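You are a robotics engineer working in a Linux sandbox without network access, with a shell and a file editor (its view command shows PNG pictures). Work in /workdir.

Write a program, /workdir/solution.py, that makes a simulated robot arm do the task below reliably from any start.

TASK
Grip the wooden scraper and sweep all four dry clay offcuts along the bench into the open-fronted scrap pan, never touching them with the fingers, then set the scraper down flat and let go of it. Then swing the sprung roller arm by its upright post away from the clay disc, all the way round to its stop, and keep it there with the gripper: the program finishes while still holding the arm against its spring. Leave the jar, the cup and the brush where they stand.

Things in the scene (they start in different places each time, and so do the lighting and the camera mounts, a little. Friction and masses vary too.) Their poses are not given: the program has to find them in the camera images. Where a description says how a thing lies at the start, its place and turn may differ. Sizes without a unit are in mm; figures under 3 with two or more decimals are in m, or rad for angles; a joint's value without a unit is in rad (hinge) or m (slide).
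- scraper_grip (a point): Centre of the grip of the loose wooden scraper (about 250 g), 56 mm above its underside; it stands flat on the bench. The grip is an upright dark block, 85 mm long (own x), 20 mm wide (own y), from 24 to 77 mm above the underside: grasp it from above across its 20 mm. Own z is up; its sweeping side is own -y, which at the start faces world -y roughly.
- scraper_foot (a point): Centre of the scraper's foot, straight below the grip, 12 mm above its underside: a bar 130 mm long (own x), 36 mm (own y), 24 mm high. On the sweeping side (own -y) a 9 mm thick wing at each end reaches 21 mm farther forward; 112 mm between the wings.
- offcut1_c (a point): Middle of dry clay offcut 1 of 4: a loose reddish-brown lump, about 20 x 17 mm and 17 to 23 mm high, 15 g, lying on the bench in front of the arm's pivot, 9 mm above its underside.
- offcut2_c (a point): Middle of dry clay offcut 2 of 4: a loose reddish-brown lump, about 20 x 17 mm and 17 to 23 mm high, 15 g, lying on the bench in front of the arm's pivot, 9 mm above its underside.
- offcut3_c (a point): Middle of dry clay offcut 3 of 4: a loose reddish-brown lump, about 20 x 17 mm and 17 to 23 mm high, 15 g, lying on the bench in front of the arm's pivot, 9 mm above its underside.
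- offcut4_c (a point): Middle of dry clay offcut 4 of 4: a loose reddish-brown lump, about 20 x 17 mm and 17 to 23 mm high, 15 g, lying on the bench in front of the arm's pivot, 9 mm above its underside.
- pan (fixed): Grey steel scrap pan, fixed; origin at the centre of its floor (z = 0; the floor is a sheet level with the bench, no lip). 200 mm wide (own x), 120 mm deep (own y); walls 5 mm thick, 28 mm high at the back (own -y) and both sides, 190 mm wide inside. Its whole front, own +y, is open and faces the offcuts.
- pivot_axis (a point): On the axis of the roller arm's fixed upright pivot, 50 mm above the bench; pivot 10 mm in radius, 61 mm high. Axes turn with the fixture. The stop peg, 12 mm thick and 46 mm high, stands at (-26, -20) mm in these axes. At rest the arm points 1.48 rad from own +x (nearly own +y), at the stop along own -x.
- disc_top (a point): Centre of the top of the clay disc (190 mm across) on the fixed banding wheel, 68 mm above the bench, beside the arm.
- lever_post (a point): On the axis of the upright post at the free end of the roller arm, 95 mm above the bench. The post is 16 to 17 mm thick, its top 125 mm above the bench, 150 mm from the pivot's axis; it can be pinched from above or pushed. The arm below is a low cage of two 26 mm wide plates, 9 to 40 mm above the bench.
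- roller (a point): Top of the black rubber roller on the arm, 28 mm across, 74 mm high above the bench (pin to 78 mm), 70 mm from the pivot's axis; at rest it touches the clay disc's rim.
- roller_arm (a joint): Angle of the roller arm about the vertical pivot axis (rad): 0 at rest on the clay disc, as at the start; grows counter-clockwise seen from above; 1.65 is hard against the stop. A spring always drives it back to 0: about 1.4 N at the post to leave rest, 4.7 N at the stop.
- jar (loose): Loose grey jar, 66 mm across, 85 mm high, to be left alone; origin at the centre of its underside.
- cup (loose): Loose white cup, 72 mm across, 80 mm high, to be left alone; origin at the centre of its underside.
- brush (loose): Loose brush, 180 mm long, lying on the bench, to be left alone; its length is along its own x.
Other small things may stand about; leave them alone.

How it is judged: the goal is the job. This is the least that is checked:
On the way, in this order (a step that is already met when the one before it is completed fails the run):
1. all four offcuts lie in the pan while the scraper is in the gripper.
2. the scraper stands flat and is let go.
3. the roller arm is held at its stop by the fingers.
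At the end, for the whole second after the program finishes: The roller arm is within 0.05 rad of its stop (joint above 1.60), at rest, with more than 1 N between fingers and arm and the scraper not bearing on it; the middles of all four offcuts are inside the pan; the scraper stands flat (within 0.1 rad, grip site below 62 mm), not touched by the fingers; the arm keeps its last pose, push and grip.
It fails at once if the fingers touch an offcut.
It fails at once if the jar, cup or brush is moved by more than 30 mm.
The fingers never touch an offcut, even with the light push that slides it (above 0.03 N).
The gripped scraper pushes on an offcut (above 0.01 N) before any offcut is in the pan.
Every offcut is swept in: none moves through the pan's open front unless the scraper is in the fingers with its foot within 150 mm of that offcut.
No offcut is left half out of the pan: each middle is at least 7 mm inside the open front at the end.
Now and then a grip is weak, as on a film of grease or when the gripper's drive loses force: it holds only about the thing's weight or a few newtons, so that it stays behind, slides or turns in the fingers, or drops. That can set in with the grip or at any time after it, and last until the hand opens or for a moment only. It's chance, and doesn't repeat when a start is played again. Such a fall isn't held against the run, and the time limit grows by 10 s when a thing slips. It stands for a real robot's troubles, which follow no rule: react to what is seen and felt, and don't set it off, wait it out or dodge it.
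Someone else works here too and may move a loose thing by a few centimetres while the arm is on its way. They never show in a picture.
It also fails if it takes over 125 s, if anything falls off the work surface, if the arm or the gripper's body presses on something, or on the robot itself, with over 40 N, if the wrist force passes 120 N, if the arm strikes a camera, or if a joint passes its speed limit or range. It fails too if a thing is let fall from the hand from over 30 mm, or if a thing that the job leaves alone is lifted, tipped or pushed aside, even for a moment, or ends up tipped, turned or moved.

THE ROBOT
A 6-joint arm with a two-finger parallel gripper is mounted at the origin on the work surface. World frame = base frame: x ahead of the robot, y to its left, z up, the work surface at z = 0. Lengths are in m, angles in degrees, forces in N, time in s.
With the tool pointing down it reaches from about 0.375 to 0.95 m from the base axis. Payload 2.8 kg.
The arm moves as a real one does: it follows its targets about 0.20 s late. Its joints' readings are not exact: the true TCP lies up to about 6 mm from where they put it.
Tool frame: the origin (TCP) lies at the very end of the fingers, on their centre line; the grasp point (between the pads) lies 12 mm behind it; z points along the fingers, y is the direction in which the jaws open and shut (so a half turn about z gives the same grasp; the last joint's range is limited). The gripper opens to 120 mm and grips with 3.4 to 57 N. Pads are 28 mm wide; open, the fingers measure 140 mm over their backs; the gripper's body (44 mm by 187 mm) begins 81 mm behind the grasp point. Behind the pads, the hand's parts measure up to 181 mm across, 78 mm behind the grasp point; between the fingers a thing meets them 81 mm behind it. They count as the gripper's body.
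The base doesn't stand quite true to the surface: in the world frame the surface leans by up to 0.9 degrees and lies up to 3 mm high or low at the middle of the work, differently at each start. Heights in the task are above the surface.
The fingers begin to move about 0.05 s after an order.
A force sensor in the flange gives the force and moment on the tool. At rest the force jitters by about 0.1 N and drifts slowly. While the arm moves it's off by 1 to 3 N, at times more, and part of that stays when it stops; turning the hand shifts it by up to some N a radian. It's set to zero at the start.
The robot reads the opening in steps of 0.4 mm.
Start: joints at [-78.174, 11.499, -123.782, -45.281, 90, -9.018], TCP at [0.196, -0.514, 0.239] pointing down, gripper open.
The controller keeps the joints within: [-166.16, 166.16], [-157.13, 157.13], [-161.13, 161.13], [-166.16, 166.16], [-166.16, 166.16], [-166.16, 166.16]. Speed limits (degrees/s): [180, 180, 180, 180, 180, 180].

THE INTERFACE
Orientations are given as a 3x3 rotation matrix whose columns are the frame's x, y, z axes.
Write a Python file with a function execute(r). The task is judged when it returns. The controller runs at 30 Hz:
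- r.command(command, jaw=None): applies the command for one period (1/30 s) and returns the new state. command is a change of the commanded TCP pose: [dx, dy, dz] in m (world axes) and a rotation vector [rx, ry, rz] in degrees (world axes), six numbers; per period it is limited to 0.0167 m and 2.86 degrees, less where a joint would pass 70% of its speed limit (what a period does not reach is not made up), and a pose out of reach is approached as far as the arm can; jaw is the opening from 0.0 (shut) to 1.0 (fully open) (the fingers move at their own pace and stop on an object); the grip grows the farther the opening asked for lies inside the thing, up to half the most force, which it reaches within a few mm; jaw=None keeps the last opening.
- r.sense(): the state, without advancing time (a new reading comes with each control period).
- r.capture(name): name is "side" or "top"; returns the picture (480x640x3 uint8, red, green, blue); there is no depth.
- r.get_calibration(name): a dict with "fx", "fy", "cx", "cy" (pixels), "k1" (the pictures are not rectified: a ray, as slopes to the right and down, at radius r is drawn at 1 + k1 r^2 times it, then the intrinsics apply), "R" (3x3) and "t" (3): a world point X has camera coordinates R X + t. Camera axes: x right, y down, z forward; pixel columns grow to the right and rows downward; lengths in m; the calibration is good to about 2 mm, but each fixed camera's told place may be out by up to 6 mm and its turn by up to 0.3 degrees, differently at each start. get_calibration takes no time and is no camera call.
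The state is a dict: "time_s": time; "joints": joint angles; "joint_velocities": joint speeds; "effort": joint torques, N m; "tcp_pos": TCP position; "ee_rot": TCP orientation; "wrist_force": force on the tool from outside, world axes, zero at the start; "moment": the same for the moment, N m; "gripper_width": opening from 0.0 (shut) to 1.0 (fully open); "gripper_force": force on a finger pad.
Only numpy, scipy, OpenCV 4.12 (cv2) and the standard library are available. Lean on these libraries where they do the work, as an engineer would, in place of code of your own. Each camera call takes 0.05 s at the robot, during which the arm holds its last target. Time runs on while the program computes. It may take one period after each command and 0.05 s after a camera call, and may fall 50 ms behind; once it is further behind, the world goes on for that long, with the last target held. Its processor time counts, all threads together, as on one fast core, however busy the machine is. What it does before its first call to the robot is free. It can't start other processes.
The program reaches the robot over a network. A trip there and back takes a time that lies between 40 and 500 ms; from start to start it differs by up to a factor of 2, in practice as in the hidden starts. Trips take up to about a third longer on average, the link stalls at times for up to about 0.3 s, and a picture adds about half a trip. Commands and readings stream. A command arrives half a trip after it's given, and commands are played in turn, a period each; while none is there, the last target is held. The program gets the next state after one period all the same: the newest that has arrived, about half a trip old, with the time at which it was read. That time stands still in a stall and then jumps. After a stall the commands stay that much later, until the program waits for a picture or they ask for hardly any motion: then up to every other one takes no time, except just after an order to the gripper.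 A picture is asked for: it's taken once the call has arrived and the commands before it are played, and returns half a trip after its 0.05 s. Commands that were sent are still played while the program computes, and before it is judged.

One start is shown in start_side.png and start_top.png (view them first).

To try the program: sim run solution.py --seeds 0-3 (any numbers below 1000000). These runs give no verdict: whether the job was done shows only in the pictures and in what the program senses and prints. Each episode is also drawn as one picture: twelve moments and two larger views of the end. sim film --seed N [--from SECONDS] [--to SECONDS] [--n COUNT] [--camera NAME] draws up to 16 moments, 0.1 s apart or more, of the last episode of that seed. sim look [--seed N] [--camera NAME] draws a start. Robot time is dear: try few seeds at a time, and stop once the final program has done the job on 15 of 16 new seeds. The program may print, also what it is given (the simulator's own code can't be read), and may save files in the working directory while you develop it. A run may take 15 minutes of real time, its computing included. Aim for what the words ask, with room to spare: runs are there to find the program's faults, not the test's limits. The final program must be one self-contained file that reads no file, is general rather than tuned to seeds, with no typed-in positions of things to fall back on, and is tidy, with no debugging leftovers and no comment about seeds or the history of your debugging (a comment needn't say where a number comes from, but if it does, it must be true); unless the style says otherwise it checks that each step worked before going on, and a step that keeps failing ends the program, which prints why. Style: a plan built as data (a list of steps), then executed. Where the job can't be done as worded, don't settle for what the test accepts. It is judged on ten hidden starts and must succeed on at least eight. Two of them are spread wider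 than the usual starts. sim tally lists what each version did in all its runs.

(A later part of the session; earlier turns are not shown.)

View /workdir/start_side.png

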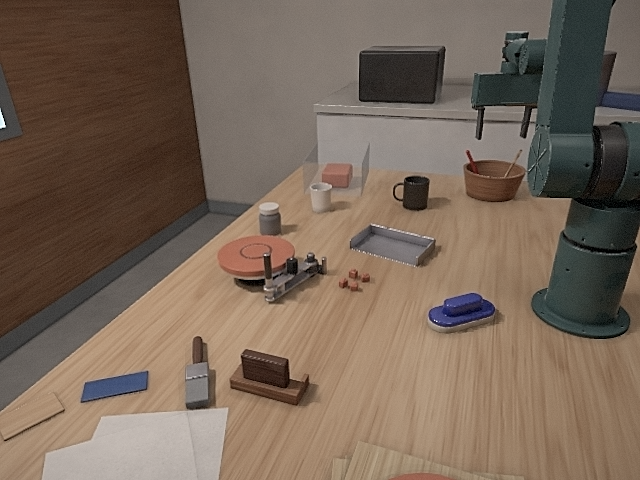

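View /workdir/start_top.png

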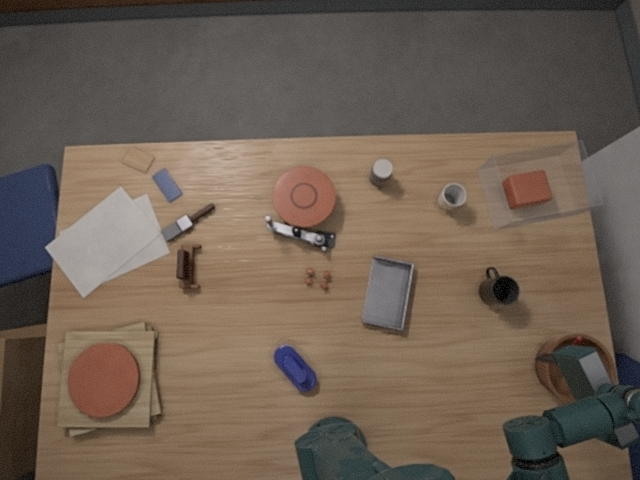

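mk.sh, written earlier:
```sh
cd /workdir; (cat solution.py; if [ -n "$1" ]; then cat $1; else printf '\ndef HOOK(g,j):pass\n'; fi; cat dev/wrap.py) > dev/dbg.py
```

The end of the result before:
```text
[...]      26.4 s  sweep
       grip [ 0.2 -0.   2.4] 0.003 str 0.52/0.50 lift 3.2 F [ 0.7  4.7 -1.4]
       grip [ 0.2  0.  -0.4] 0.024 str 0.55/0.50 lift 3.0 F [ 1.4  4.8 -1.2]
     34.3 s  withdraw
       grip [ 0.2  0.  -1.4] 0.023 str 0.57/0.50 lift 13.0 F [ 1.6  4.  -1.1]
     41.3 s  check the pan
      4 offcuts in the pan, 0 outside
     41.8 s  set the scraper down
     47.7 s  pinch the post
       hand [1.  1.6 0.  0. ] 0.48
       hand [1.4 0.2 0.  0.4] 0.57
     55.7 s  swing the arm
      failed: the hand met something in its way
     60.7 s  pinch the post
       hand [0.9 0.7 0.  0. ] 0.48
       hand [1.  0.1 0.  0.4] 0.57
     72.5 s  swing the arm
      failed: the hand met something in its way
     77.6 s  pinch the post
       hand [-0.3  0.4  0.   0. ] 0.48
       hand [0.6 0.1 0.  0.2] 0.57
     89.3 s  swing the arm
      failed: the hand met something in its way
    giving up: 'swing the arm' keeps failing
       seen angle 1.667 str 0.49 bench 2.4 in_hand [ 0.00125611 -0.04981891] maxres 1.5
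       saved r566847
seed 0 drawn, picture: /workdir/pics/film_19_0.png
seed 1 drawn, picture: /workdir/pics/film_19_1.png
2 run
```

```bash
cd /workdir; cat > dev/sw.py <<'E'
import sys,pickle;sys.path.insert(0,'/workdir')
from solution import *
d=pickle.load(open('data/%s.pkl'%sys.argv[1],'rb'));t0,t1=map(float,sys.argv[2:4]);arm=d['arm']
for k,(c,j,s) in enumerate(d['log']):
    if t0<s['time_s']<t1 and k%int(sys.argv[4])==0:
        R=s['ee_rot'];p=own(arm,s['tcp_pos'][:2]);print('%.2f ang %.3f r %.1f z %.1f yawerr %.3f tilt %s'%(s['time_s'],np.arctan2(p[1],p[0]),np.hypot(*p)*1e3,s['tcp_pos'][2]*1e3,wrap(np.arctan2(R[1,0],R[0,0])+np.pi-arm[2]-np.arctan2(p[1],p[0])),np.degrees(R[2,:2]).round(2)),'Ftool',(R.T@s['wrist_force']).round(1),'M',(R.T@s['moment']).round(2),'w %.1f gf %.1f'%(s['gripper_width']*120,s['gripper_force']))
E
python3 dev/sw.py r591097 51 64 6; echo; python3 dev/sw.py r566847 54 61 6
```

View /workdir/pics/film_19_0.png

```text
51.01 ang 0.001 r 148.1 z 114.1 yawerr -0.001 tilt [-0.1   0.38] Ftool [ 0.5 -3.1 -0.5] M [0.12 0.03 0.  ] w 50.1 gf 0.0
51.23 ang 0.001 r 148.1 z 113.9 yawerr -0.001 tilt [-0.1   0.38] Ftool [ 0.5 -2.9 -0.3] M [0.09 0.02 0.01] w 50.1 gf 0.0
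51.43 ang -0.001 r 148.3 z 106.9 yawerr 0.001 tilt [-0.14  0.3 ] Ftool [-0.1 -3.  -0.7] M [ 0.11  0.   -0.01] w 50.1 gf 0.0
51.63 ang 0.006 r 147.7 z 90.7 yawerr -0.006 tilt [-0.05  0.51] Ftool [ 0.4 -2.9  0.2] M [0.12 0.03 0.01] w 50.1 gf 0.0
51.83 ang 0.004 r 147.9 z 85.5 yawerr -0.004 tilt [-0.08  0.43] Ftool [ 0.7 -3.2 -0.2] M [ 0.12  0.02 -0.  ] w 50.1 gf 0.0
52.02 ang 0.002 r 148.0 z 85.2 yawerr -0.003 tilt [-0.11  0.38] Ftool [ 0.9 -2.7  0.1] M [ 0.1   0.03 -0.  ] w 50.1 gf 0.0
52.20 ang 0.003 r 148.0 z 85.0 yawerr -0.003 tilt [-0.1   0.39] Ftool [ 1.  -2.7  0.9] M [ 0.09  0.03 -0.  ] w 47.8 gf 0.0
52.43 ang 0.003 r 148.0 z 85.0 yawerr -0.004 tilt [-0.11  0.4 ] Ftool [ 1.4 -1.2 -0.2] M [-0.17  0.09 -0.01] w 15.7 gf 28.5
52.63 ang 0.004 r 148.0 z 84.9 yawerr -0.004 tilt [-0.1  0.4] Ftool [ 1.6 -1.6 -0.4] M [-0.15  0.13  0.  ] w 15.7 gf 28.5
52.83 ang 0.003 r 148.0 z 85.0 yawerr -0.004 tilt [-0.1  0.4] Ftool [ 1.5 -1.8 -0.1] M [-0.15  0.12 -0.  ] w 15.7 gf 28.5
52.99 ang 0.004 r 148.0 z 85.0 yawerr -0.004 tilt [-0.1  0.4] Ftool [ 1.1 -2.  -0.3] M [-0.12  0.09  0.  ] w 15.7 gf 28.5
53.23 ang 0.014 r 148.0 z 84.9 yawerr 0.006 tilt [-0.29  0.25] Ftool [-1.9 -4.1 -8.6] M [ 0.08 -0.42  0.19] w 15.7 gf 28.5
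53.42 ang 0.048 r 148.1 z 84.9 yawerr 0.012 tilt [-0.47  0.14] Ftool [ -3.1  -2.  -13.6] M [-0.15 -0.57  0.31] w 15.7 gf 28.5
53.62 ang 0.122 r 148.1 z 85.0 yawerr 0.011 tilt [-0.52  0.12] Ftool [ -3.8  -2.6 -13. ] M [-0.13 -0.71  0.32] w 15.7 gf 28.5
53.81 ang 0.203 r 148.2 z 85.1 yawerr 0.009 tilt [-0.55  0.09] Ftool [ -3.7  -2.1 -12. ] M [-0.12 -0.75  0.34] w 15.7 gf 28.5
54.03 ang 0.305 r 148.3 z 85.2 yawerr 0.007 tilt [-0.61  0.05] Ftool [ -4.9  -1.5 -14. ] M [-0.13 -0.87  0.34] w 15.7 gf 28.5
54.23 ang 0.396 r 148.5 z 85.3 yawerr 0.005 tilt [-0.66  0.  ] Ftool [ -4.8  -1.8 -13.8] M [-0.13 -0.98  0.36] w 15.7 gf 28.5
54.42 ang 0.483 r 148.6 z 85.4 yawerr 0.005 tilt [-0.61 -0.04] Ftool [ -4.8  -2.1 -13.5] M [-0.12 -0.86  0.37] w 15.7 gf 28.5
54.62 ang 0.572 r 148.8 z 85.5 yawerr 0.005 tilt [-0.37 -0.04] Ftool [  0.5  -0.5 -13.7] M [-0.16 -0.06  0.43] w 15.7 gf 28.5
54.83 ang 0.662 r 149.1 z 85.5 yawerr 0.005 tilt [-0.26 -0.04] Ftool [  1.9   0.1 -12.1] M [-0.23  0.3   0.48] w 15.7 gf 28.5
55.02 ang 0.751 r 149.4 z 85.6 yawerr 0.006 tilt [-0.3  -0.08] Ftool [  0.4   0.5 -11.8] M [-0.12  0.15  0.46] w 15.7 gf 28.5
55.23 ang 0.844 r 149.7 z 85.7 yawerr 0.007 tilt [-0.36 -0.13] Ftool [ -1.    0.3 -10.9] M [-0.05 -0.07  0.41] w 15.7 gf 28.5
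55.42 ang 0.925 r 150.0 z 85.7 yawerr 0.008 tilt [-0.41 -0.18] Ftool [ -2.6   0.1 -12.2] M [-0.06 -0.37  0.44] w 15.7 gf 28.5
55.62 ang 1.017 r 150.4 z 85.7 yawerr 0.010 tilt [-0.46 -0.26] Ftool [ -4.4   0.6 -12.7] M [ 0.   -0.68  0.42] w 15.7 gf 28.5
55.83 ang 1.104 r 150.7 z 85.7 yawerr 0.013 tilt [-0.5  -0.35] Ftool [ -7.2  -0.7 -13.6] M [ 0.07 -1.06  0.41] w 15.7 gf 28.5
56.03 ang 1.196 r 151.1 z 85.7 yawerr 0.016 tilt [-0.53 -0.44] Ftool [ -8.3  -0.5 -15.8] M [ 0.17 -1.45  0.31] w 15.7 gf 28.5
56.23 ang 1.282 r 151.5 z 85.7 yawerr 0.019 tilt [-0.55 -0.55] Ftool [-11.9  -1.  -17.1] M [ 0.31 -2.04  0.31] w 15.7 gf 28.5
56.42 ang 1.366 r 151.8 z 85.6 yawerr 0.022 tilt [-0.55 -0.63] Ftool [-14.6  -0.9 -20.8] M [ 0.37 -2.59  0.28] w 15.7 gf 28.5
56.62 ang 1.445 r 152.2 z 85.6 yawerr 0.024 tilt [-0.54 -0.71] Ftool [-18.7  -1.9 -23.4] M [ 0.48 -3.15  0.22] w 15.7 gf 28.5
56.82 ang 1.502 r 152.4 z 85.5 yawerr 0.024 tilt [-0.51 -0.74] Ftool [-20.7  -1.2 -27.6] M [ 0.55 -3.62  0.21] w 15.7 gf 28.5
57.03 ang 1.538 r 152.5 z 85.5 yawerr 0.024 tilt [-0.49 -0.74] Ftool [-23.5  -2.3 -29.3] M [ 0.61 -3.9   0.2 ] w 15.7 gf 28.5
57.23 ang 1.548 r 152.6 z 85.5 yawerr 0.024 tilt [-0.49 -0.74] Ftool [-22.2  -2.3 -29.1] M [ 0.61 -3.92  0.2 ] w 15.7 gf 28.5
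57.42 ang 1.549 r 152.6 z 85.4 yawerr 0.024 tilt [-0.49 -0.73] Ftool [-22.8  -2.1 -29. ] M [ 0.62 -3.93  0.2 ] w 15.7 gf 28.5
57.62 ang 1.550 r 152.6 z 85.5 yawerr 0.024 tilt [-0.49 -0.73] Ftool [-22.6  -2.  -28.9] M [ 0.61 -3.94  0.21] w 15.7 gf 28.5
57.81 ang 1.550 r 152.6 z 85.5 yawerr 0.024 tilt [-0.48 -0.73] Ftool [-22.5  -2.2 -29.1] M [ 0.62 -3.93  0.2 ] w 15.7 gf 28.5
58.03 ang 1.550 r 152.6 z 85.5 yawerr 0.024 tilt [-0.49 -0.73] Ftool [-22.5  -2.5 -29. ] M [ 0.62 -3.93  0.2 ] w 15.7 gf 28.5
58.23 ang 1.550 r 152.6 z 85.5 yawerr 0.024 tilt [-0.49 -0.73] Ftool [-22.7  -2.1 -29.2] M [ 0.61 -3.94  0.2 ] w 15.7 gf 28.5
58.42 ang 1.550 r 152.5 z 85.5 yawerr 0.027 tilt [-0.49 -0.76] Ftool [-22.4  -2.8 -28.7] M [ 0.72 -3.9   0.14] w 15.7 gf 28.5
58.62 ang 1.557 r 152.6 z 85.4 yawerr 0.026 tilt [-0.48 -0.77] Ftool [-23.4  -2.8 -29.4] M [ 0.74 -3.99  0.13] w 15.7 gf 28.5
58.83 ang 1.565 r 152.6 z 85.4 yawerr 0.026 tilt [-0.47 -0.77] Ftool [-23.9  -3.7 -30.5] M [ 0.76 -4.17  0.13] w 15.7 gf 28.5
59.03 ang 1.573 r 152.6 z 85.4 yawerr 0.027 tilt [-0.46 -0.78] Ftool [-24.5  -2.8 -32.6] M [ 0.75 -4.34  0.15] w 15.7 gf 28.5
59.23 ang 1.582 r 152.7 z 85.4 yawerr 0.026 tilt [-0.48 -0.76] Ftool [-24.   -2.8 -30.4] M [ 0.78 -4.14  0.12] w 15.7 gf 28.5
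59.42 ang 1.589 r 152.7 z 85.4 yawerr 0.026 tilt [-0.47 -0.76] Ftool [-23.9  -2.7 -29.9] M [ 0.79 -4.18  0.13] w 15.7 gf 28.5
59.62 ang 1.597 r 152.7 z 85.4 yawerr 0.026 tilt [-0.46 -0.77] Ftool [-24.9  -3.3 -32.1] M [ 0.8  -4.37  0.12] w 15.7 gf 28.5
59.82 ang 1.605 r 152.8 z 85.4 yawerr 0.026 tilt [-0.46 -0.77] Ftool [-26.4  -3.  -33.1] M [ 0.81 -4.55  0.12] w 15.7 gf 28.5
60.03 ang 1.613 r 152.8 z 85.4 yawerr 0.026 tilt [-0.45 -0.77] Ftool [-26.3  -2.9 -34.4] M [ 0.82 -4.71  0.12] w 15.7 gf 28.5
60.23 ang 1.622 r 152.8 z 85.4 yawerr 0.026 tilt [-0.45 -0.76] Ftool [-27.1  -3.5 -33.8] M [ 0.84 -4.66  0.11] w 15.7 gf 28.5
60.42 ang 1.630 r 152.8 z 85.4 yawerr 0.026 tilt [-0.46 -0.76] Ftool [-26.7  -3.1 -33.7] M [ 0.86 -4.63  0.1 ] w 15.7 gf 28.5
60.63 ang 1.638 r 152.9 z 85.4 yawerr 0.026 tilt [-0.45 -0.75] Ftool [-26.5  -3.  -34.1] M [ 0.86 -4.7   0.1 ] w 15.7 gf 28.5
60.83 ang 1.646 r 152.9 z 85.3 yawerr 0.026 tilt [-0.44 -0.75] Ftool [-27.1  -2.7 -35.1] M [ 0.88 -4.85  0.12] w 15.7 gf 28.5
61.02 ang 1.654 r 152.9 z 85.3 yawerr 0.026 tilt [-0.44 -0.75] Ftool [-27.4  -2.8 -36.7] M [ 0.92 -4.97  0.11] w 15.7 gf 28.5
61.23 ang 1.662 r 152.9 z 85.3 yawerr 0.026 tilt [-0.43 -0.75] Ftool [-28.3  -3.1 -37.2] M [ 0.94 -5.13  0.11] w 15.7 gf 28.5
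61.39 ang 1.669 r 153.0 z 85.3 yawerr 0.025 tilt [-0.43 -0.74] Ftool [-30.2  -3.5 -38.9] M [ 0.97 -5.27  0.09] w 15.7 gf 28.5
61.62 ang 1.675 r 153.0 z 85.3 yawerr 0.028 tilt [-0.42 -0.81] Ftool [-30.6  -5.4 -37.9] M [ 1.23 -5.3   0.05] w 15.7 gf 28.4
61.79 ang 1.677 r 152.9 z 85.2 yawerr 0.034 tilt [-0.41 -0.94] Ftool [-29.1  -7.8 -36.9] M [ 1.69 -5.12  0.06] w 15.7 gf 28.4
62.02 ang 1.678 r 152.9 z 85.2 yawerr 0.042 tilt [-0.4  -1.13] Ftool [-27.  -10.8 -35.6] M [ 2.14 -4.8   0.06] w 15.7 gf 28.4
62.19 ang 1.680 r 152.8 z 85.2 yawerr 0.049 tilt [-0.4  -1.27] Ftool [-26.8 -12.5 -34.3] M [ 2.47 -4.61  0.02] w 15.7 gf 28.4
62.43 ang 1.682 r 152.8 z 85.2 yawerr 0.057 tilt [-0.38 -1.48] Ftool [-26.  -15.1 -32.9] M [ 2.94 -4.39  0.02] w 15.7 gf 28.4
62.62 ang 1.683 r 152.7 z 85.2 yawerr 0.064 tilt [-0.37 -1.64] Ftool [-24.6 -17.9 -31.9] M [ 3.34 -4.2  -0.01] w 15.7 gf 28.4
62.83 ang 1.683 r 152.7 z 85.1 yawerr 0.055 tilt [-0.38 -1.67] Ftool [-24.3 -18.3 -30.5] M [ 3.35 -4.03 -0.15] w 15.7 gf 28.4
63.02 ang 1.682 r 152.7 z 85.2 yawerr 0.043 tilt [-0.4  -1.65] Ftool [-24.9 -17.9 -29.9] M [ 3.26 -3.84 -0.35] w 15.7 gf 28.5
63.23 ang 1.681 r 152.8 z 85.2 yawerr 0.042 tilt [-0.4  -1.62] Ftool [-24.1 -17.1 -29.9] M [ 3.18 -3.71 -0.37] w 15.7 gf 28.5
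63.43 ang 1.681 r 152.7 z 85.2 yawerr 0.042 tilt [-0.4  -1.62] Ftool [-24.2 -17.1 -30. ] M [ 3.17 -3.7  -0.36] w 15.7 gf 28.5
63.59 ang 1.681 r 152.7 z 85.2 yawerr 0.042 tilt [-0.4  -1.62] Ftool [-23.6 -17.3 -29.9] M [ 3.17 -3.7  -0.37] w 15.7 gf 28.5
63.82 ang 1.681 r 152.8 z 85.2 yawerr 0.041 tilt [-0.4  -1.62] Ftool [-24.3 -17.1 -29.9] M [ 3.16 -3.7  -0.37] w 15.7 gf 28.5

54.04 ang -0.009 r 146.6 z 111.0 yawerr 0.008 tilt [0.09 0.14] Ftool [ 0.6  0.6 -1.3] M [-0.01  0.02  0.01] w 50.1 gf 0.0
54.24 ang -0.008 r 146.6 z 110.7 yawerr 0.006 tilt [0.09 0.16] Ftool [ 0.1  0.8 -0.9] M [-0.01  0.02  0.01] w 50.1 gf 0.0
54.44 ang -0.011 r 146.7 z 109.0 yawerr 0.009 tilt [0.07 0.06] Ftool [ 0.5  0.4 -1.9] M [-0.01  0.03  0.  ] w 50.1 gf 0.0
54.64 ang -0.005 r 146.6 z 93.1 yawerr 0.003 tilt [0.08 0.26] Ftool [0.7 0.3 0. ] M [0.01 0.02 0.  ] w 50.1 gf 0.0
54.83 ang -0.002 r 146.5 z 82.6 yawerr 0.000 tilt [0.09 0.32] Ftool [ 0.7  0.4 -0.9] M [0.   0.02 0.01] w 50.1 gf 0.0
55.04 ang -0.006 r 146.7 z 81.9 yawerr 0.004 tilt [0.06 0.18] Ftool [-0.4  0.2 -0.8] M [0.01 0.01 0.  ] w 50.1 gf 0.0
55.24 ang -0.006 r 146.7 z 81.7 yawerr 0.005 tilt [0.06 0.18] Ftool [-0.8  0.3 -0.6] M [-0.01  0.01  0.01] w 50.1 gf 0.0
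55.43 ang -0.006 r 146.8 z 81.6 yawerr 0.004 tilt [0.02 0.2 ] Ftool [-0.3  0.5 -1.2] M [-0.01 -0.    0.01] w 32.5 gf 0.0
55.62 ang -0.003 r 146.9 z 81.5 yawerr 0.002 tilt [0.02 0.24] Ftool [ 0.8  4.6 -5.9] M [-1.22  0.24 -0.04] w 15.7 gf 28.5
55.84 ang -0.003 r 146.9 z 81.5 yawerr 0.002 tilt [0.02 0.24] Ftool [ 0.6  4.6 -5.4] M [-1.2   0.24 -0.03] w 15.7 gf 28.5
56.04 ang -0.003 r 146.9 z 81.5 yawerr 0.002 tilt [0.02 0.24] Ftool [ 0.5  4.7 -5.7] M [-1.19  0.23 -0.03] w 15.7 gf 28.5
56.19 ang -0.003 r 146.9 z 81.5 yawerr 0.002 tilt [0.02 0.24] Ftool [ 0.4  4.5 -5.6] M [-1.2   0.23 -0.02] w 15.7 gf 28.5
56.41 ang 0.001 r 146.9 z 81.5 yawerr 0.010 tilt [-0.07  0.09] Ftool [-0.2 -0.7 -4.6] M [-0.33 -0.16  0.13] w 15.7 gf 28.6
56.64 ang 0.036 r 147.0 z 81.5 yawerr 0.021 tilt [-0.21 -0.14] Ftool [ -1.1   0.6 -15. ] M [-0.71 -0.45  0.27] w 15.7 gf 28.7
56.84 ang 0.097 r 147.1 z 81.7 yawerr 0.021 tilt [-0.26 -0.17] Ftool [ -1.8   0.2 -15.7] M [-0.73 -0.58  0.31] w 15.7 gf 28.7
57.03 ang 0.174 r 147.2 z 81.9 yawerr 0.020 tilt [-0.31 -0.21] Ftool [ -2.6  -0.5 -15.9] M [-0.73 -0.77  0.31] w 15.7 gf 28.7
57.23 ang 0.263 r 147.3 z 82.1 yawerr 0.019 tilt [-0.32 -0.25] Ftool [ -4.4  -1.2 -15. ] M [-0.68 -0.91  0.3 ] w 15.7 gf 28.7
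57.43 ang 0.354 r 147.4 z 82.3 yawerr 0.019 tilt [-0.15 -0.28] Ftool [ -0.8  -1.1 -16.9] M [-0.69 -0.49  0.35] w 15.7 gf 28.7
57.62 ang 0.441 r 147.6 z 82.5 yawerr 0.020 tilt [ 0.09 -0.28] Ftool [  2.8  -0.9 -16.5] M [-0.75  0.14  0.42] w 15.7 gf 28.6
57.83 ang 0.533 r 148.0 z 82.8 yawerr 0.022 tilt [ 0.04 -0.33] Ftool [  0.9  -1.7 -17.1] M [-0.7  -0.21  0.35] w 15.7 gf 28.7
58.03 ang 0.621 r 148.2 z 83.0 yawerr 0.024 tilt [ 0.01 -0.38] Ftool [ -1.   -2.  -17.9] M [-0.58 -0.53  0.37] w 15.7 gf 28.6
58.23 ang 0.709 r 148.5 z 83.2 yawerr 0.027 tilt [-0.03 -0.45] Ftool [ -3.2  -3.5 -18.2] M [-0.49 -0.96  0.34] w 15.7 gf 28.6
58.42 ang 0.792 r 148.8 z 83.3 yawerr 0.029 tilt [-0.06 -0.52] Ftool [ -4.3  -3.2 -20.8] M [-0.39 -1.43  0.34] w 15.7 gf 28.6
58.61 ang 0.870 r 149.0 z 83.5 yawerr 0.032 tilt [-0.1  -0.62] Ftool [ -6.   -4.5 -22.4] M [-0.3  -1.89  0.32] w 15.7 gf 28.6
58.84 ang 0.970 r 149.4 z 83.6 yawerr 0.037 tilt [-0.13 -0.76] Ftool [ -9.7  -6.  -25.6] M [-0.13 -2.55  0.25] w 15.7 gf 28.5
59.03 ang 1.053 r 149.7 z 83.7 yawerr 0.042 tilt [-0.14 -0.89] Ftool [-13.4  -5.6 -29. ] M [ 0.08 -3.22  0.21] w 15.7 gf 28.5
59.23 ang 1.140 r 150.0 z 83.8 yawerr 0.046 tilt [-0.11 -1.01] Ftool [-18.8  -7.6 -34.8] M [ 0.33 -4.03  0.14] w 15.7 gf 28.5
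59.43 ang 1.228 r 150.2 z 83.9 yawerr 0.048 tilt [-0.06 -1.07] Ftool [-22.2  -8.8 -40.4] M [ 0.55 -4.99  0.03] w 15.7 gf 28.5
59.62 ang 1.310 r 150.5 z 83.8 yawerr 0.049 tilt [ 0.   -1.07] Ftool [-28.  -10.5 -48.3] M [ 0.83 -5.95 -0.02] w 15.7 gf 28.6
59.81 ang 1.398 r 150.5 z 83.4 yawerr 0.043 tilt [ 0.03 -0.89] Ftool [-28.3 -11.3 -46. ] M [ 0.98 -5.88 -0.18] w 15.7 gf 28.6
60.03 ang 1.423 r 150.4 z 83.2 yawerr 0.024 tilt [ 0.04 -0.73] Ftool [-22.9  -8.  -38.3] M [ 0.69 -4.57 -0.28] w 15.7 gf 28.6
60.24 ang 1.298 r 150.0 z 83.3 yawerr 0.039 tilt [-0.07 -0.5 ] Ftool [ -5.9  -6.6 -13.7] M [ 0.28 -1.22  0.05] w 15.7 gf 28.6
60.44 ang 1.234 r 149.7 z 83.4 yawerr 0.042 tilt [-0.05 -0.11] Ftool [ 5.  -4.1  1.9] M [0.28 0.95 0.19] w 15.7 gf 28.5
60.64 ang 1.222 r 149.7 z 83.4 yawerr 0.043 tilt [-0.07 -0.04] Ftool [ 6.7 -4.9  1.7] M [0.33 1.12 0.17] w 15.7 gf 28.5
60.82 ang 1.220 r 149.7 z 83.4 yawerr 0.042 tilt [-0.07 -0.04] Ftool [ 6.5 -4.5  2.5] M [0.33 1.15 0.16] w 15.7 gf 28.5
```

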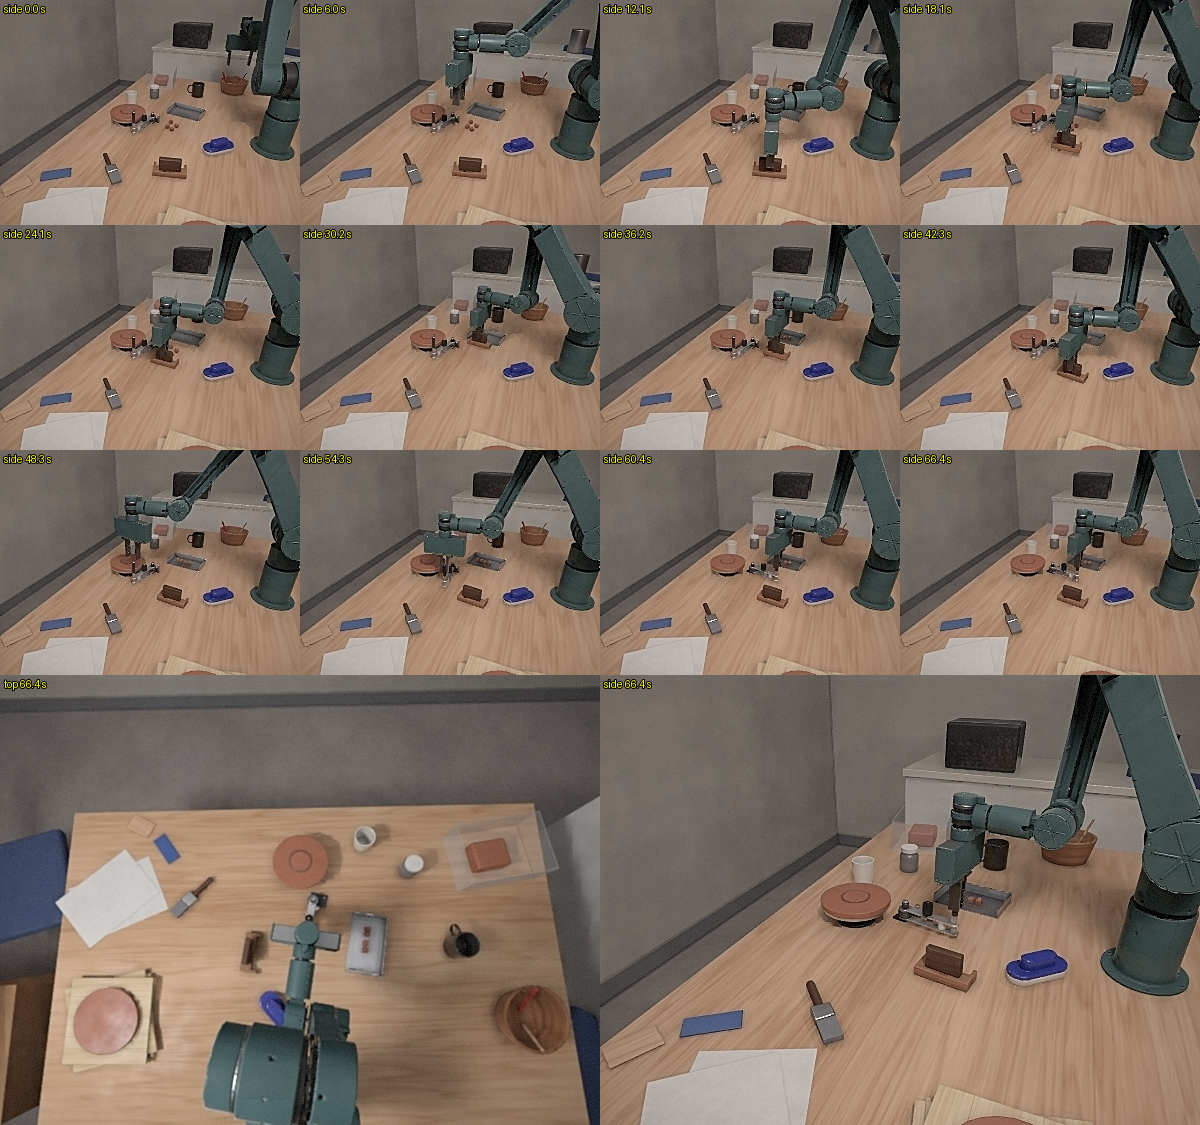

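```bash
cd /workdir; PYTHONPATH=dev python3 - <<'E'
from ed import *
rep('''RELEASE_OPENING = 0.050
''','''RELEASE_OPENING = 0.050
POST_PLAY = 0.003     # while the arm swings the post is free to slide on the pads, so that nothing binds
''')
rep('''    covered |= (distance(points[..., :2], DISC, arm) < 0.025) | (distance(points[..., :2], FIXTURE, arm) < 0)
''','''    covered |= distance(points[..., :2], DISC, arm) < 0.025
''')
rep("ndimage.label(cores & ~covered)","ndimage.label(cores & ~covered & (distance(points[..., :2], FIXTURE, arm) > 0))")
between("    def touch_bench(self)","    # ---- steps",'''    def touch_bench(self):
        """Lower the scraper until it stands; return the hand's pose then, or None if nothing was felt."""
        self.hand.wait(0.2)
        start, hanging = self.hand.target, self.hand.force(12)[2]
        contact = self.hand.creep(lambda way: shifted(start, dz=-way), self.held(start)[3] + 0.008,
                                  lambda: self.hand.force()[2] - hanging > 4.0)
        if contact is None:
            return None
        contact = at_height(start, contact[3])
        self.hand.go([contact], SWEEP_SPEED, limit=np.inf, settle=False)
        return contact

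''')
rep('''        outside = ~in_pan(self.pan, self.offcuts, 0.015)
''','''        outside = ~in_pan(self.pan, self.offcuts, 0.015)
        if not outside.any():
            raise Failure("the offcuts that are missing from the pan are nowhere to be seen")
''')
rep('''        if len(left):
''','''        if len(left) or inside.sum() < OFFCUT_COUNT - 1:      # lumps in a tight heap may count one short
''')
rep("in_pan(self.pan, seen, 0.0)","in_pan(self.pan, seen)")
rep('''        contact = self.touch_bench()
        if contact is not None:
            hand.go([contact], SWEEP_SPEED, limit=np.inf, settle=False)
''','''        self.touch_bench()
''')
between("    def swing_arm(self)","# A step raises",'''    def feel_play(self):
        if self.hand.opening > POST_WIDTH + POST_PLAY + 0.004:
            raise Failure("the spring has pushed the fingers open")

    def swing_arm(self):
        hand = self.hand
        hand.tick(opening=hand.opening + POST_PLAY)
        hand.wait(0.3)
        self.turn_arm(STOP_ANGLE - 0.07, hand.guard(25, self.feel_play))
        hand.settle(self.feel_play, tolerance=0.006)
        hand.wait(0.5, watch=self.feel_play)

    def hold_at_stop(self):
        hand = self.hand
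        start, spring = self.angle(hand.target), hand.force(12)
        give = start - self.angle(hand.pose)
        onward = unit(self.arm[2] + STOP_ANGLE + np.pi / 2)

        def press():
            self.feel_play()
            return (spring - hand.force())[:2] @ onward

        contact = hand.creep(lambda way: post_pose(self.arm, start + way / POST_RADIUS, PINCH_HEIGHT),
                             0.03, lambda: press() > 5)
        if contact is None:
            raise Failure("the stop was not felt")
        goal = self.angle(contact) + give + 0.0015 / POST_RADIUS
        self.turn_arm(goal)
        hand.close()
        for _ in range(5):
            hand.wait(1.2, watch=self.feel_post)
            reached = self.angle(hand.pose)
            print(f"  the arm is at {reached:.3f} rad, pressing its stop with {press():.1f} N")
            if abs(reached - STOP_ANGLE) > 0.08:
                raise Failure("the arm is held up away from its stop")
            if 5 < press() < 16:
                return
            goal += np.clip((10 - press()) / 3e3, -0.003, 0.003) / POST_RADIUS
            self.turn_arm(goal)
        raise Failure("the push on the stop does not settle")

    # ---- recoveries

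    def find_scraper_again(self):
        """Look for the scraper near the hand; failing that, everywhere, with the robot out of the way."""
        hand = self.hand
        try:
            self.see_standing_scraper(*self.look("side"))
        except Failure:
            hand.go([at_height(hand.target, TRAVEL_HEIGHT)], FREE_SPEED)
            hand.swing_to(self.home)
            hand.settle()
            self.locate_loose_things(*self.look("top", "side"))
            hand.swing_to(at_height(self.scraper, TRAVEL_HEIGHT))

    def let_go(self):
        """Stand the scraper on the bench if it is in the fingers, open them and find the scraper again."""
        hand = self.hand
        hand.settle()
        if self.in_hand is not None and abs(hand.opening - GRIP_WIDTH) < 0.005:
            self.touch_bench()
        else:
            hand.go([at_height(hand.target, max(hand.target[3], HOVER_HEIGHT))], CARRY_SPEED, limit=np.inf)
        hand.open(plan_grasp(self.scraper, self.arm)[1])
        hand.wait(0.3)
        self.find_scraper_again()

    def sweep_higher(self):
        """In case it was the bench that held the scraper up."""
        self.sweep_lift += 0.002

    def leave_post(self):
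        """Take the arm back to rest and rise from the post."""
        hand = self.hand
        if hand.target[3] < POST_TOP and abs(self.angle(hand.target)) > 0.03:
            hand.open(POST_WIDTH + POST_PLAY)
            self.turn_arm(0.0)
            hand.settle()
        hand.open(RELEASE_OPENING)
        hand.go([at_height(hand.target, HOVER_HEIGHT)], CARRY_SPEED, limit=np.inf)

    def renew_pinch(self):
        """Open and close the fingers, short of the stop; if the post is not in them then, fetch it again."""
        hand = self.hand
        hand.tick(opening=RELEASE_OPENING)
        self.turn_arm(min(self.angle(hand.target), STOP_ANGLE - 0.1))
        hand.settle(tolerance=0.006)
        hand.open(RELEASE_OPENING)
        hand.close()
        if not hand.grips(POST_WIDTH):
            self.leave_post()
            self.pinch_post()


''')
s=__import__('ed').s
import ed
ed.s=ed.s.replace("Job.look_again","Job.let_go").replace("Job.put_down","Job.let_go").replace("Job.back_off","Job.sweep_higher")
rep('Job.pinch_post, Job.pinch_again,','Job.pinch_post, Job.leave_post,')
rep('Job.swing_arm, Job.pinch_again, "pinch the post"','Job.swing_arm, Job.renew_pinch, "swing the arm"')
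rep('Job.hold_at_stop, Job.pinch_again, "pinch the post"','Job.hold_at_stop, Job.renew_pinch, "swing the arm"')
save()
E
sh dev/mk.sh; sim run dev/dbg.py --seeds 1-1;sim run dev/dbg.py --seeds 14-14; sim run dev/dbg.py --seeds 10-10
```

```text
seed 1: ran (68.58 s, 1.05 s of it while the program computed)
  peaks (forces smoothed over 0.04 s; joint_speed as a share of its limit): {'wrist_N': 27.72, 'joint_speed': 0.29}
  printed:
      0.0 s  survey the bench
      0.9 s  go to the scraper
       hand [-2.8 11.8  0.   0. ] 0.53
       hand [1.2 0.  0.  0.2] 0.6
      8.6 s  grip the scraper
       grip [-0.8 -0.   0.2] 0.011 str 0.47/0.50 lift 13.1 F [ 1.3  4.  -2.3]
     15.9 s  line up behind the offcuts
       grip [ 1. -0. -3.] 0.015 str 0.59/0.50 lift 13.0 F [ 0.7  3.7 -1.4]
     25.0 s  sweep
       grip [0.4 0.  1.8] 0.024 str 0.53/0.50 lift 3.2 F [ 0.7  4.6 -1.5]
       grip [ 0.6  0.  -0.2] 0.022 str 0.55/0.50 lift 3.0 F [ 1.   4.3 -0.7]
     32.8 s  withdraw
       grip [-0.4  0.  -1.4] 0.018 str 0.58/0.50 lift 13.0 F [ 1.3  4.4 -1.3]
     39.9 s  check the pan
      4 offcuts in the pan, 0 outside
     40.4 s  set the scraper down
     46.3 s  pinch the post
       hand [1.6 1.6 0.  0. ] 0.49
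       hand [1.2 0.2 0.  0.6] 0.57
     54.5 s  swing the arm
     60.2 s  hold the arm at its stop
      the arm is at 1.654 rad, pressing its stop with 13.1 N
     66.0 s  done
       seen angle 1.723 str 0.55 bench 2.4 in_hand [ 0.00153464 -0.04999622] maxres 1.1
       saved r566391
seed 1 drawn, picture: /workdir/pics/film_20_1.png
1 run
seed 14: ran (90.98 s, 1.82 s of it while the program computed)
  peaks (forces smoothed over 0.04 s; joint_speed as a share of its limit): {'wrist_N': 42.31, 'joint_speed': 0.16}
  printed:
      0.0 s  survey the bench
      0.8 s  go to the scraper
       hand [-2.4 11.3  0.   0. ] 0.54
       hand [1.4 0.1 0.  2.6] 0.69
      8.0 s  grip the scraper
       grip [ 0.6 -0.   0.6] -0.024 str 0.50/0.55 lift 12.9 F [ 0.3  0.2 -2.8]
     16.0 s  line up behind the offcuts
       grip [ 1.4 -0.  -1.2] -0.005 str 0.55/0.55 lift 13.0 F [ 0.1  0.8 -3. ]
     24.9 s  sweep
       grip [ 1.2 -0.   2.2] -0.008 str 0.59/0.55 lift 3.0 F [ 0.5  0.5 -2.5]
       grip [1.  0.  2.8] -0.008 str 0.53/0.55 lift 3.4 F [ 0.3  0.7 -3. ]
     32.6 s  withdraw
       grip [-1.  -0.   0.6] 0.005 str 0.57/0.55 lift 13.5 F [ 0.4 -0.7 -2.9]
     39.5 s  check the pan
      2 offcuts in the pan, 3 outside
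      failed: not all offcuts are in the pan
     40.0 s  line up behind the offcuts
       grip [ 0.8 -0.   0.4] 0.005 str 0.50/0.55 lift 13.0 F [ 0.6  0.4 -2.9]
     48.5 s  sweep
       grip [ 0.2 -0.   0.4] 0.008 str 0.54/0.55 lift 0.9 F [-0.8  3.  10.3]
       grip [ 0.4 -0.   0.8] 0.003 str 0.56/0.55 lift 1.1 F [-3.4  4.8 22.4]
       grip [ 0.6 -0.   1.2] 0.005 str 0.55/0.55 lift 1.2 F [-5.1  5.4 28.4]
       grip [-0.8  0.   1. ] 0.008 str 0.57/0.55 lift 1.3 F [-6.5  5.6 35.8]
       grip [0.  0.  0.8] 0.01 str 0.56/0.55 lift 1.4 F [-8.2  5.7 40.4]
       grip [0.  0.  0.4] 0.005 str 0.56/0.55 lift 1.4 F [-8.1  5.7 40.6]
       grip [-0.2 -0.   2. ] 0.0 str 0.60/0.55 lift 1.5 F [-1.5  9.3 36. ]
     75.3 s  withdraw
      failed: the hand met something in its way
     78.5 s  withdraw
      failed: the hand met something in its way
     82.0 s  withdraw
      failed: the hand met something in its way
     85.2 s  withdraw
      failed: the hand met something in its way
    giving up: 'withdraw' keeps failing
       seen angle 1.566 str 0.31 bench 0.6 in_hand [ 0.00037701 -0.04954704] maxres 1.1
       saved r556832
seed 14 drawn, picture: /workdir/pics/film_21_14.png
1 run
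seed 10: ran (76.19 s, 1.62 s of it while the program computed)
  peaks (forces smoothed over 0.04 s; joint_speed as a share of its limit): {'wrist_N': 27.82, 'joint_speed': 0.23}
  printed:
      0.0 s  survey the bench
      1.2 s  go to the scraper
       hand [2.3 4.6 0.  0. ] 0.51
       hand [3.  0.5 0.  0.6] 0.51
      9.0 s  grip the scraper
       grip [0.4 0.  0.8] -0.01 str 0.44/0.47 lift 13.0 F [ 0.2 -1.6 -2.5]
     17.7 s  line up behind the offcuts
       grip [-0.6  0.   0.2] -0.011 str 0.42/0.47 lift 13.0 F [ 0.2 -1.6 -2.7]
     26.9 s  sweep
       grip [0.  0.  0.8] 0.016 str 0.46/0.47 lift 2.7 F [ 0.8 -1.3 -3. ]
       grip [-0.6 -0.   3.2] 0.003 str 0.51/0.47 lift 3.0 F [ 0.3 -1.2 -2.8]
     35.5 s  withdraw
       grip [-0.6 -0.  -0.4] 0.008 str 0.45/0.47 lift 13.1 F [ 0.6 -2.4 -3.1]
     42.6 s  check the pan
      4 offcuts in the pan, 0 outside
     43.4 s  set the scraper down
     50.1 s  pinch the post
       hand [ 3.6 -1.4  0.   0. ] 0.46
       hand [ 1.2 -0.3  0.   1.6] 0.55
     59.1 s  swing the arm
     66.1 s  hold the arm at its stop
      the arm is at 1.675 rad, pressing its stop with 12.1 N
     73.0 s  done
       seen angle 1.676 str 0.48 bench -0.5 in_hand [-0.00050665 -0.05006709] maxres 1.9
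       saved r561012
seed 10 drawn, picture: /workdir/pics/film_22_10.png
1 run
```

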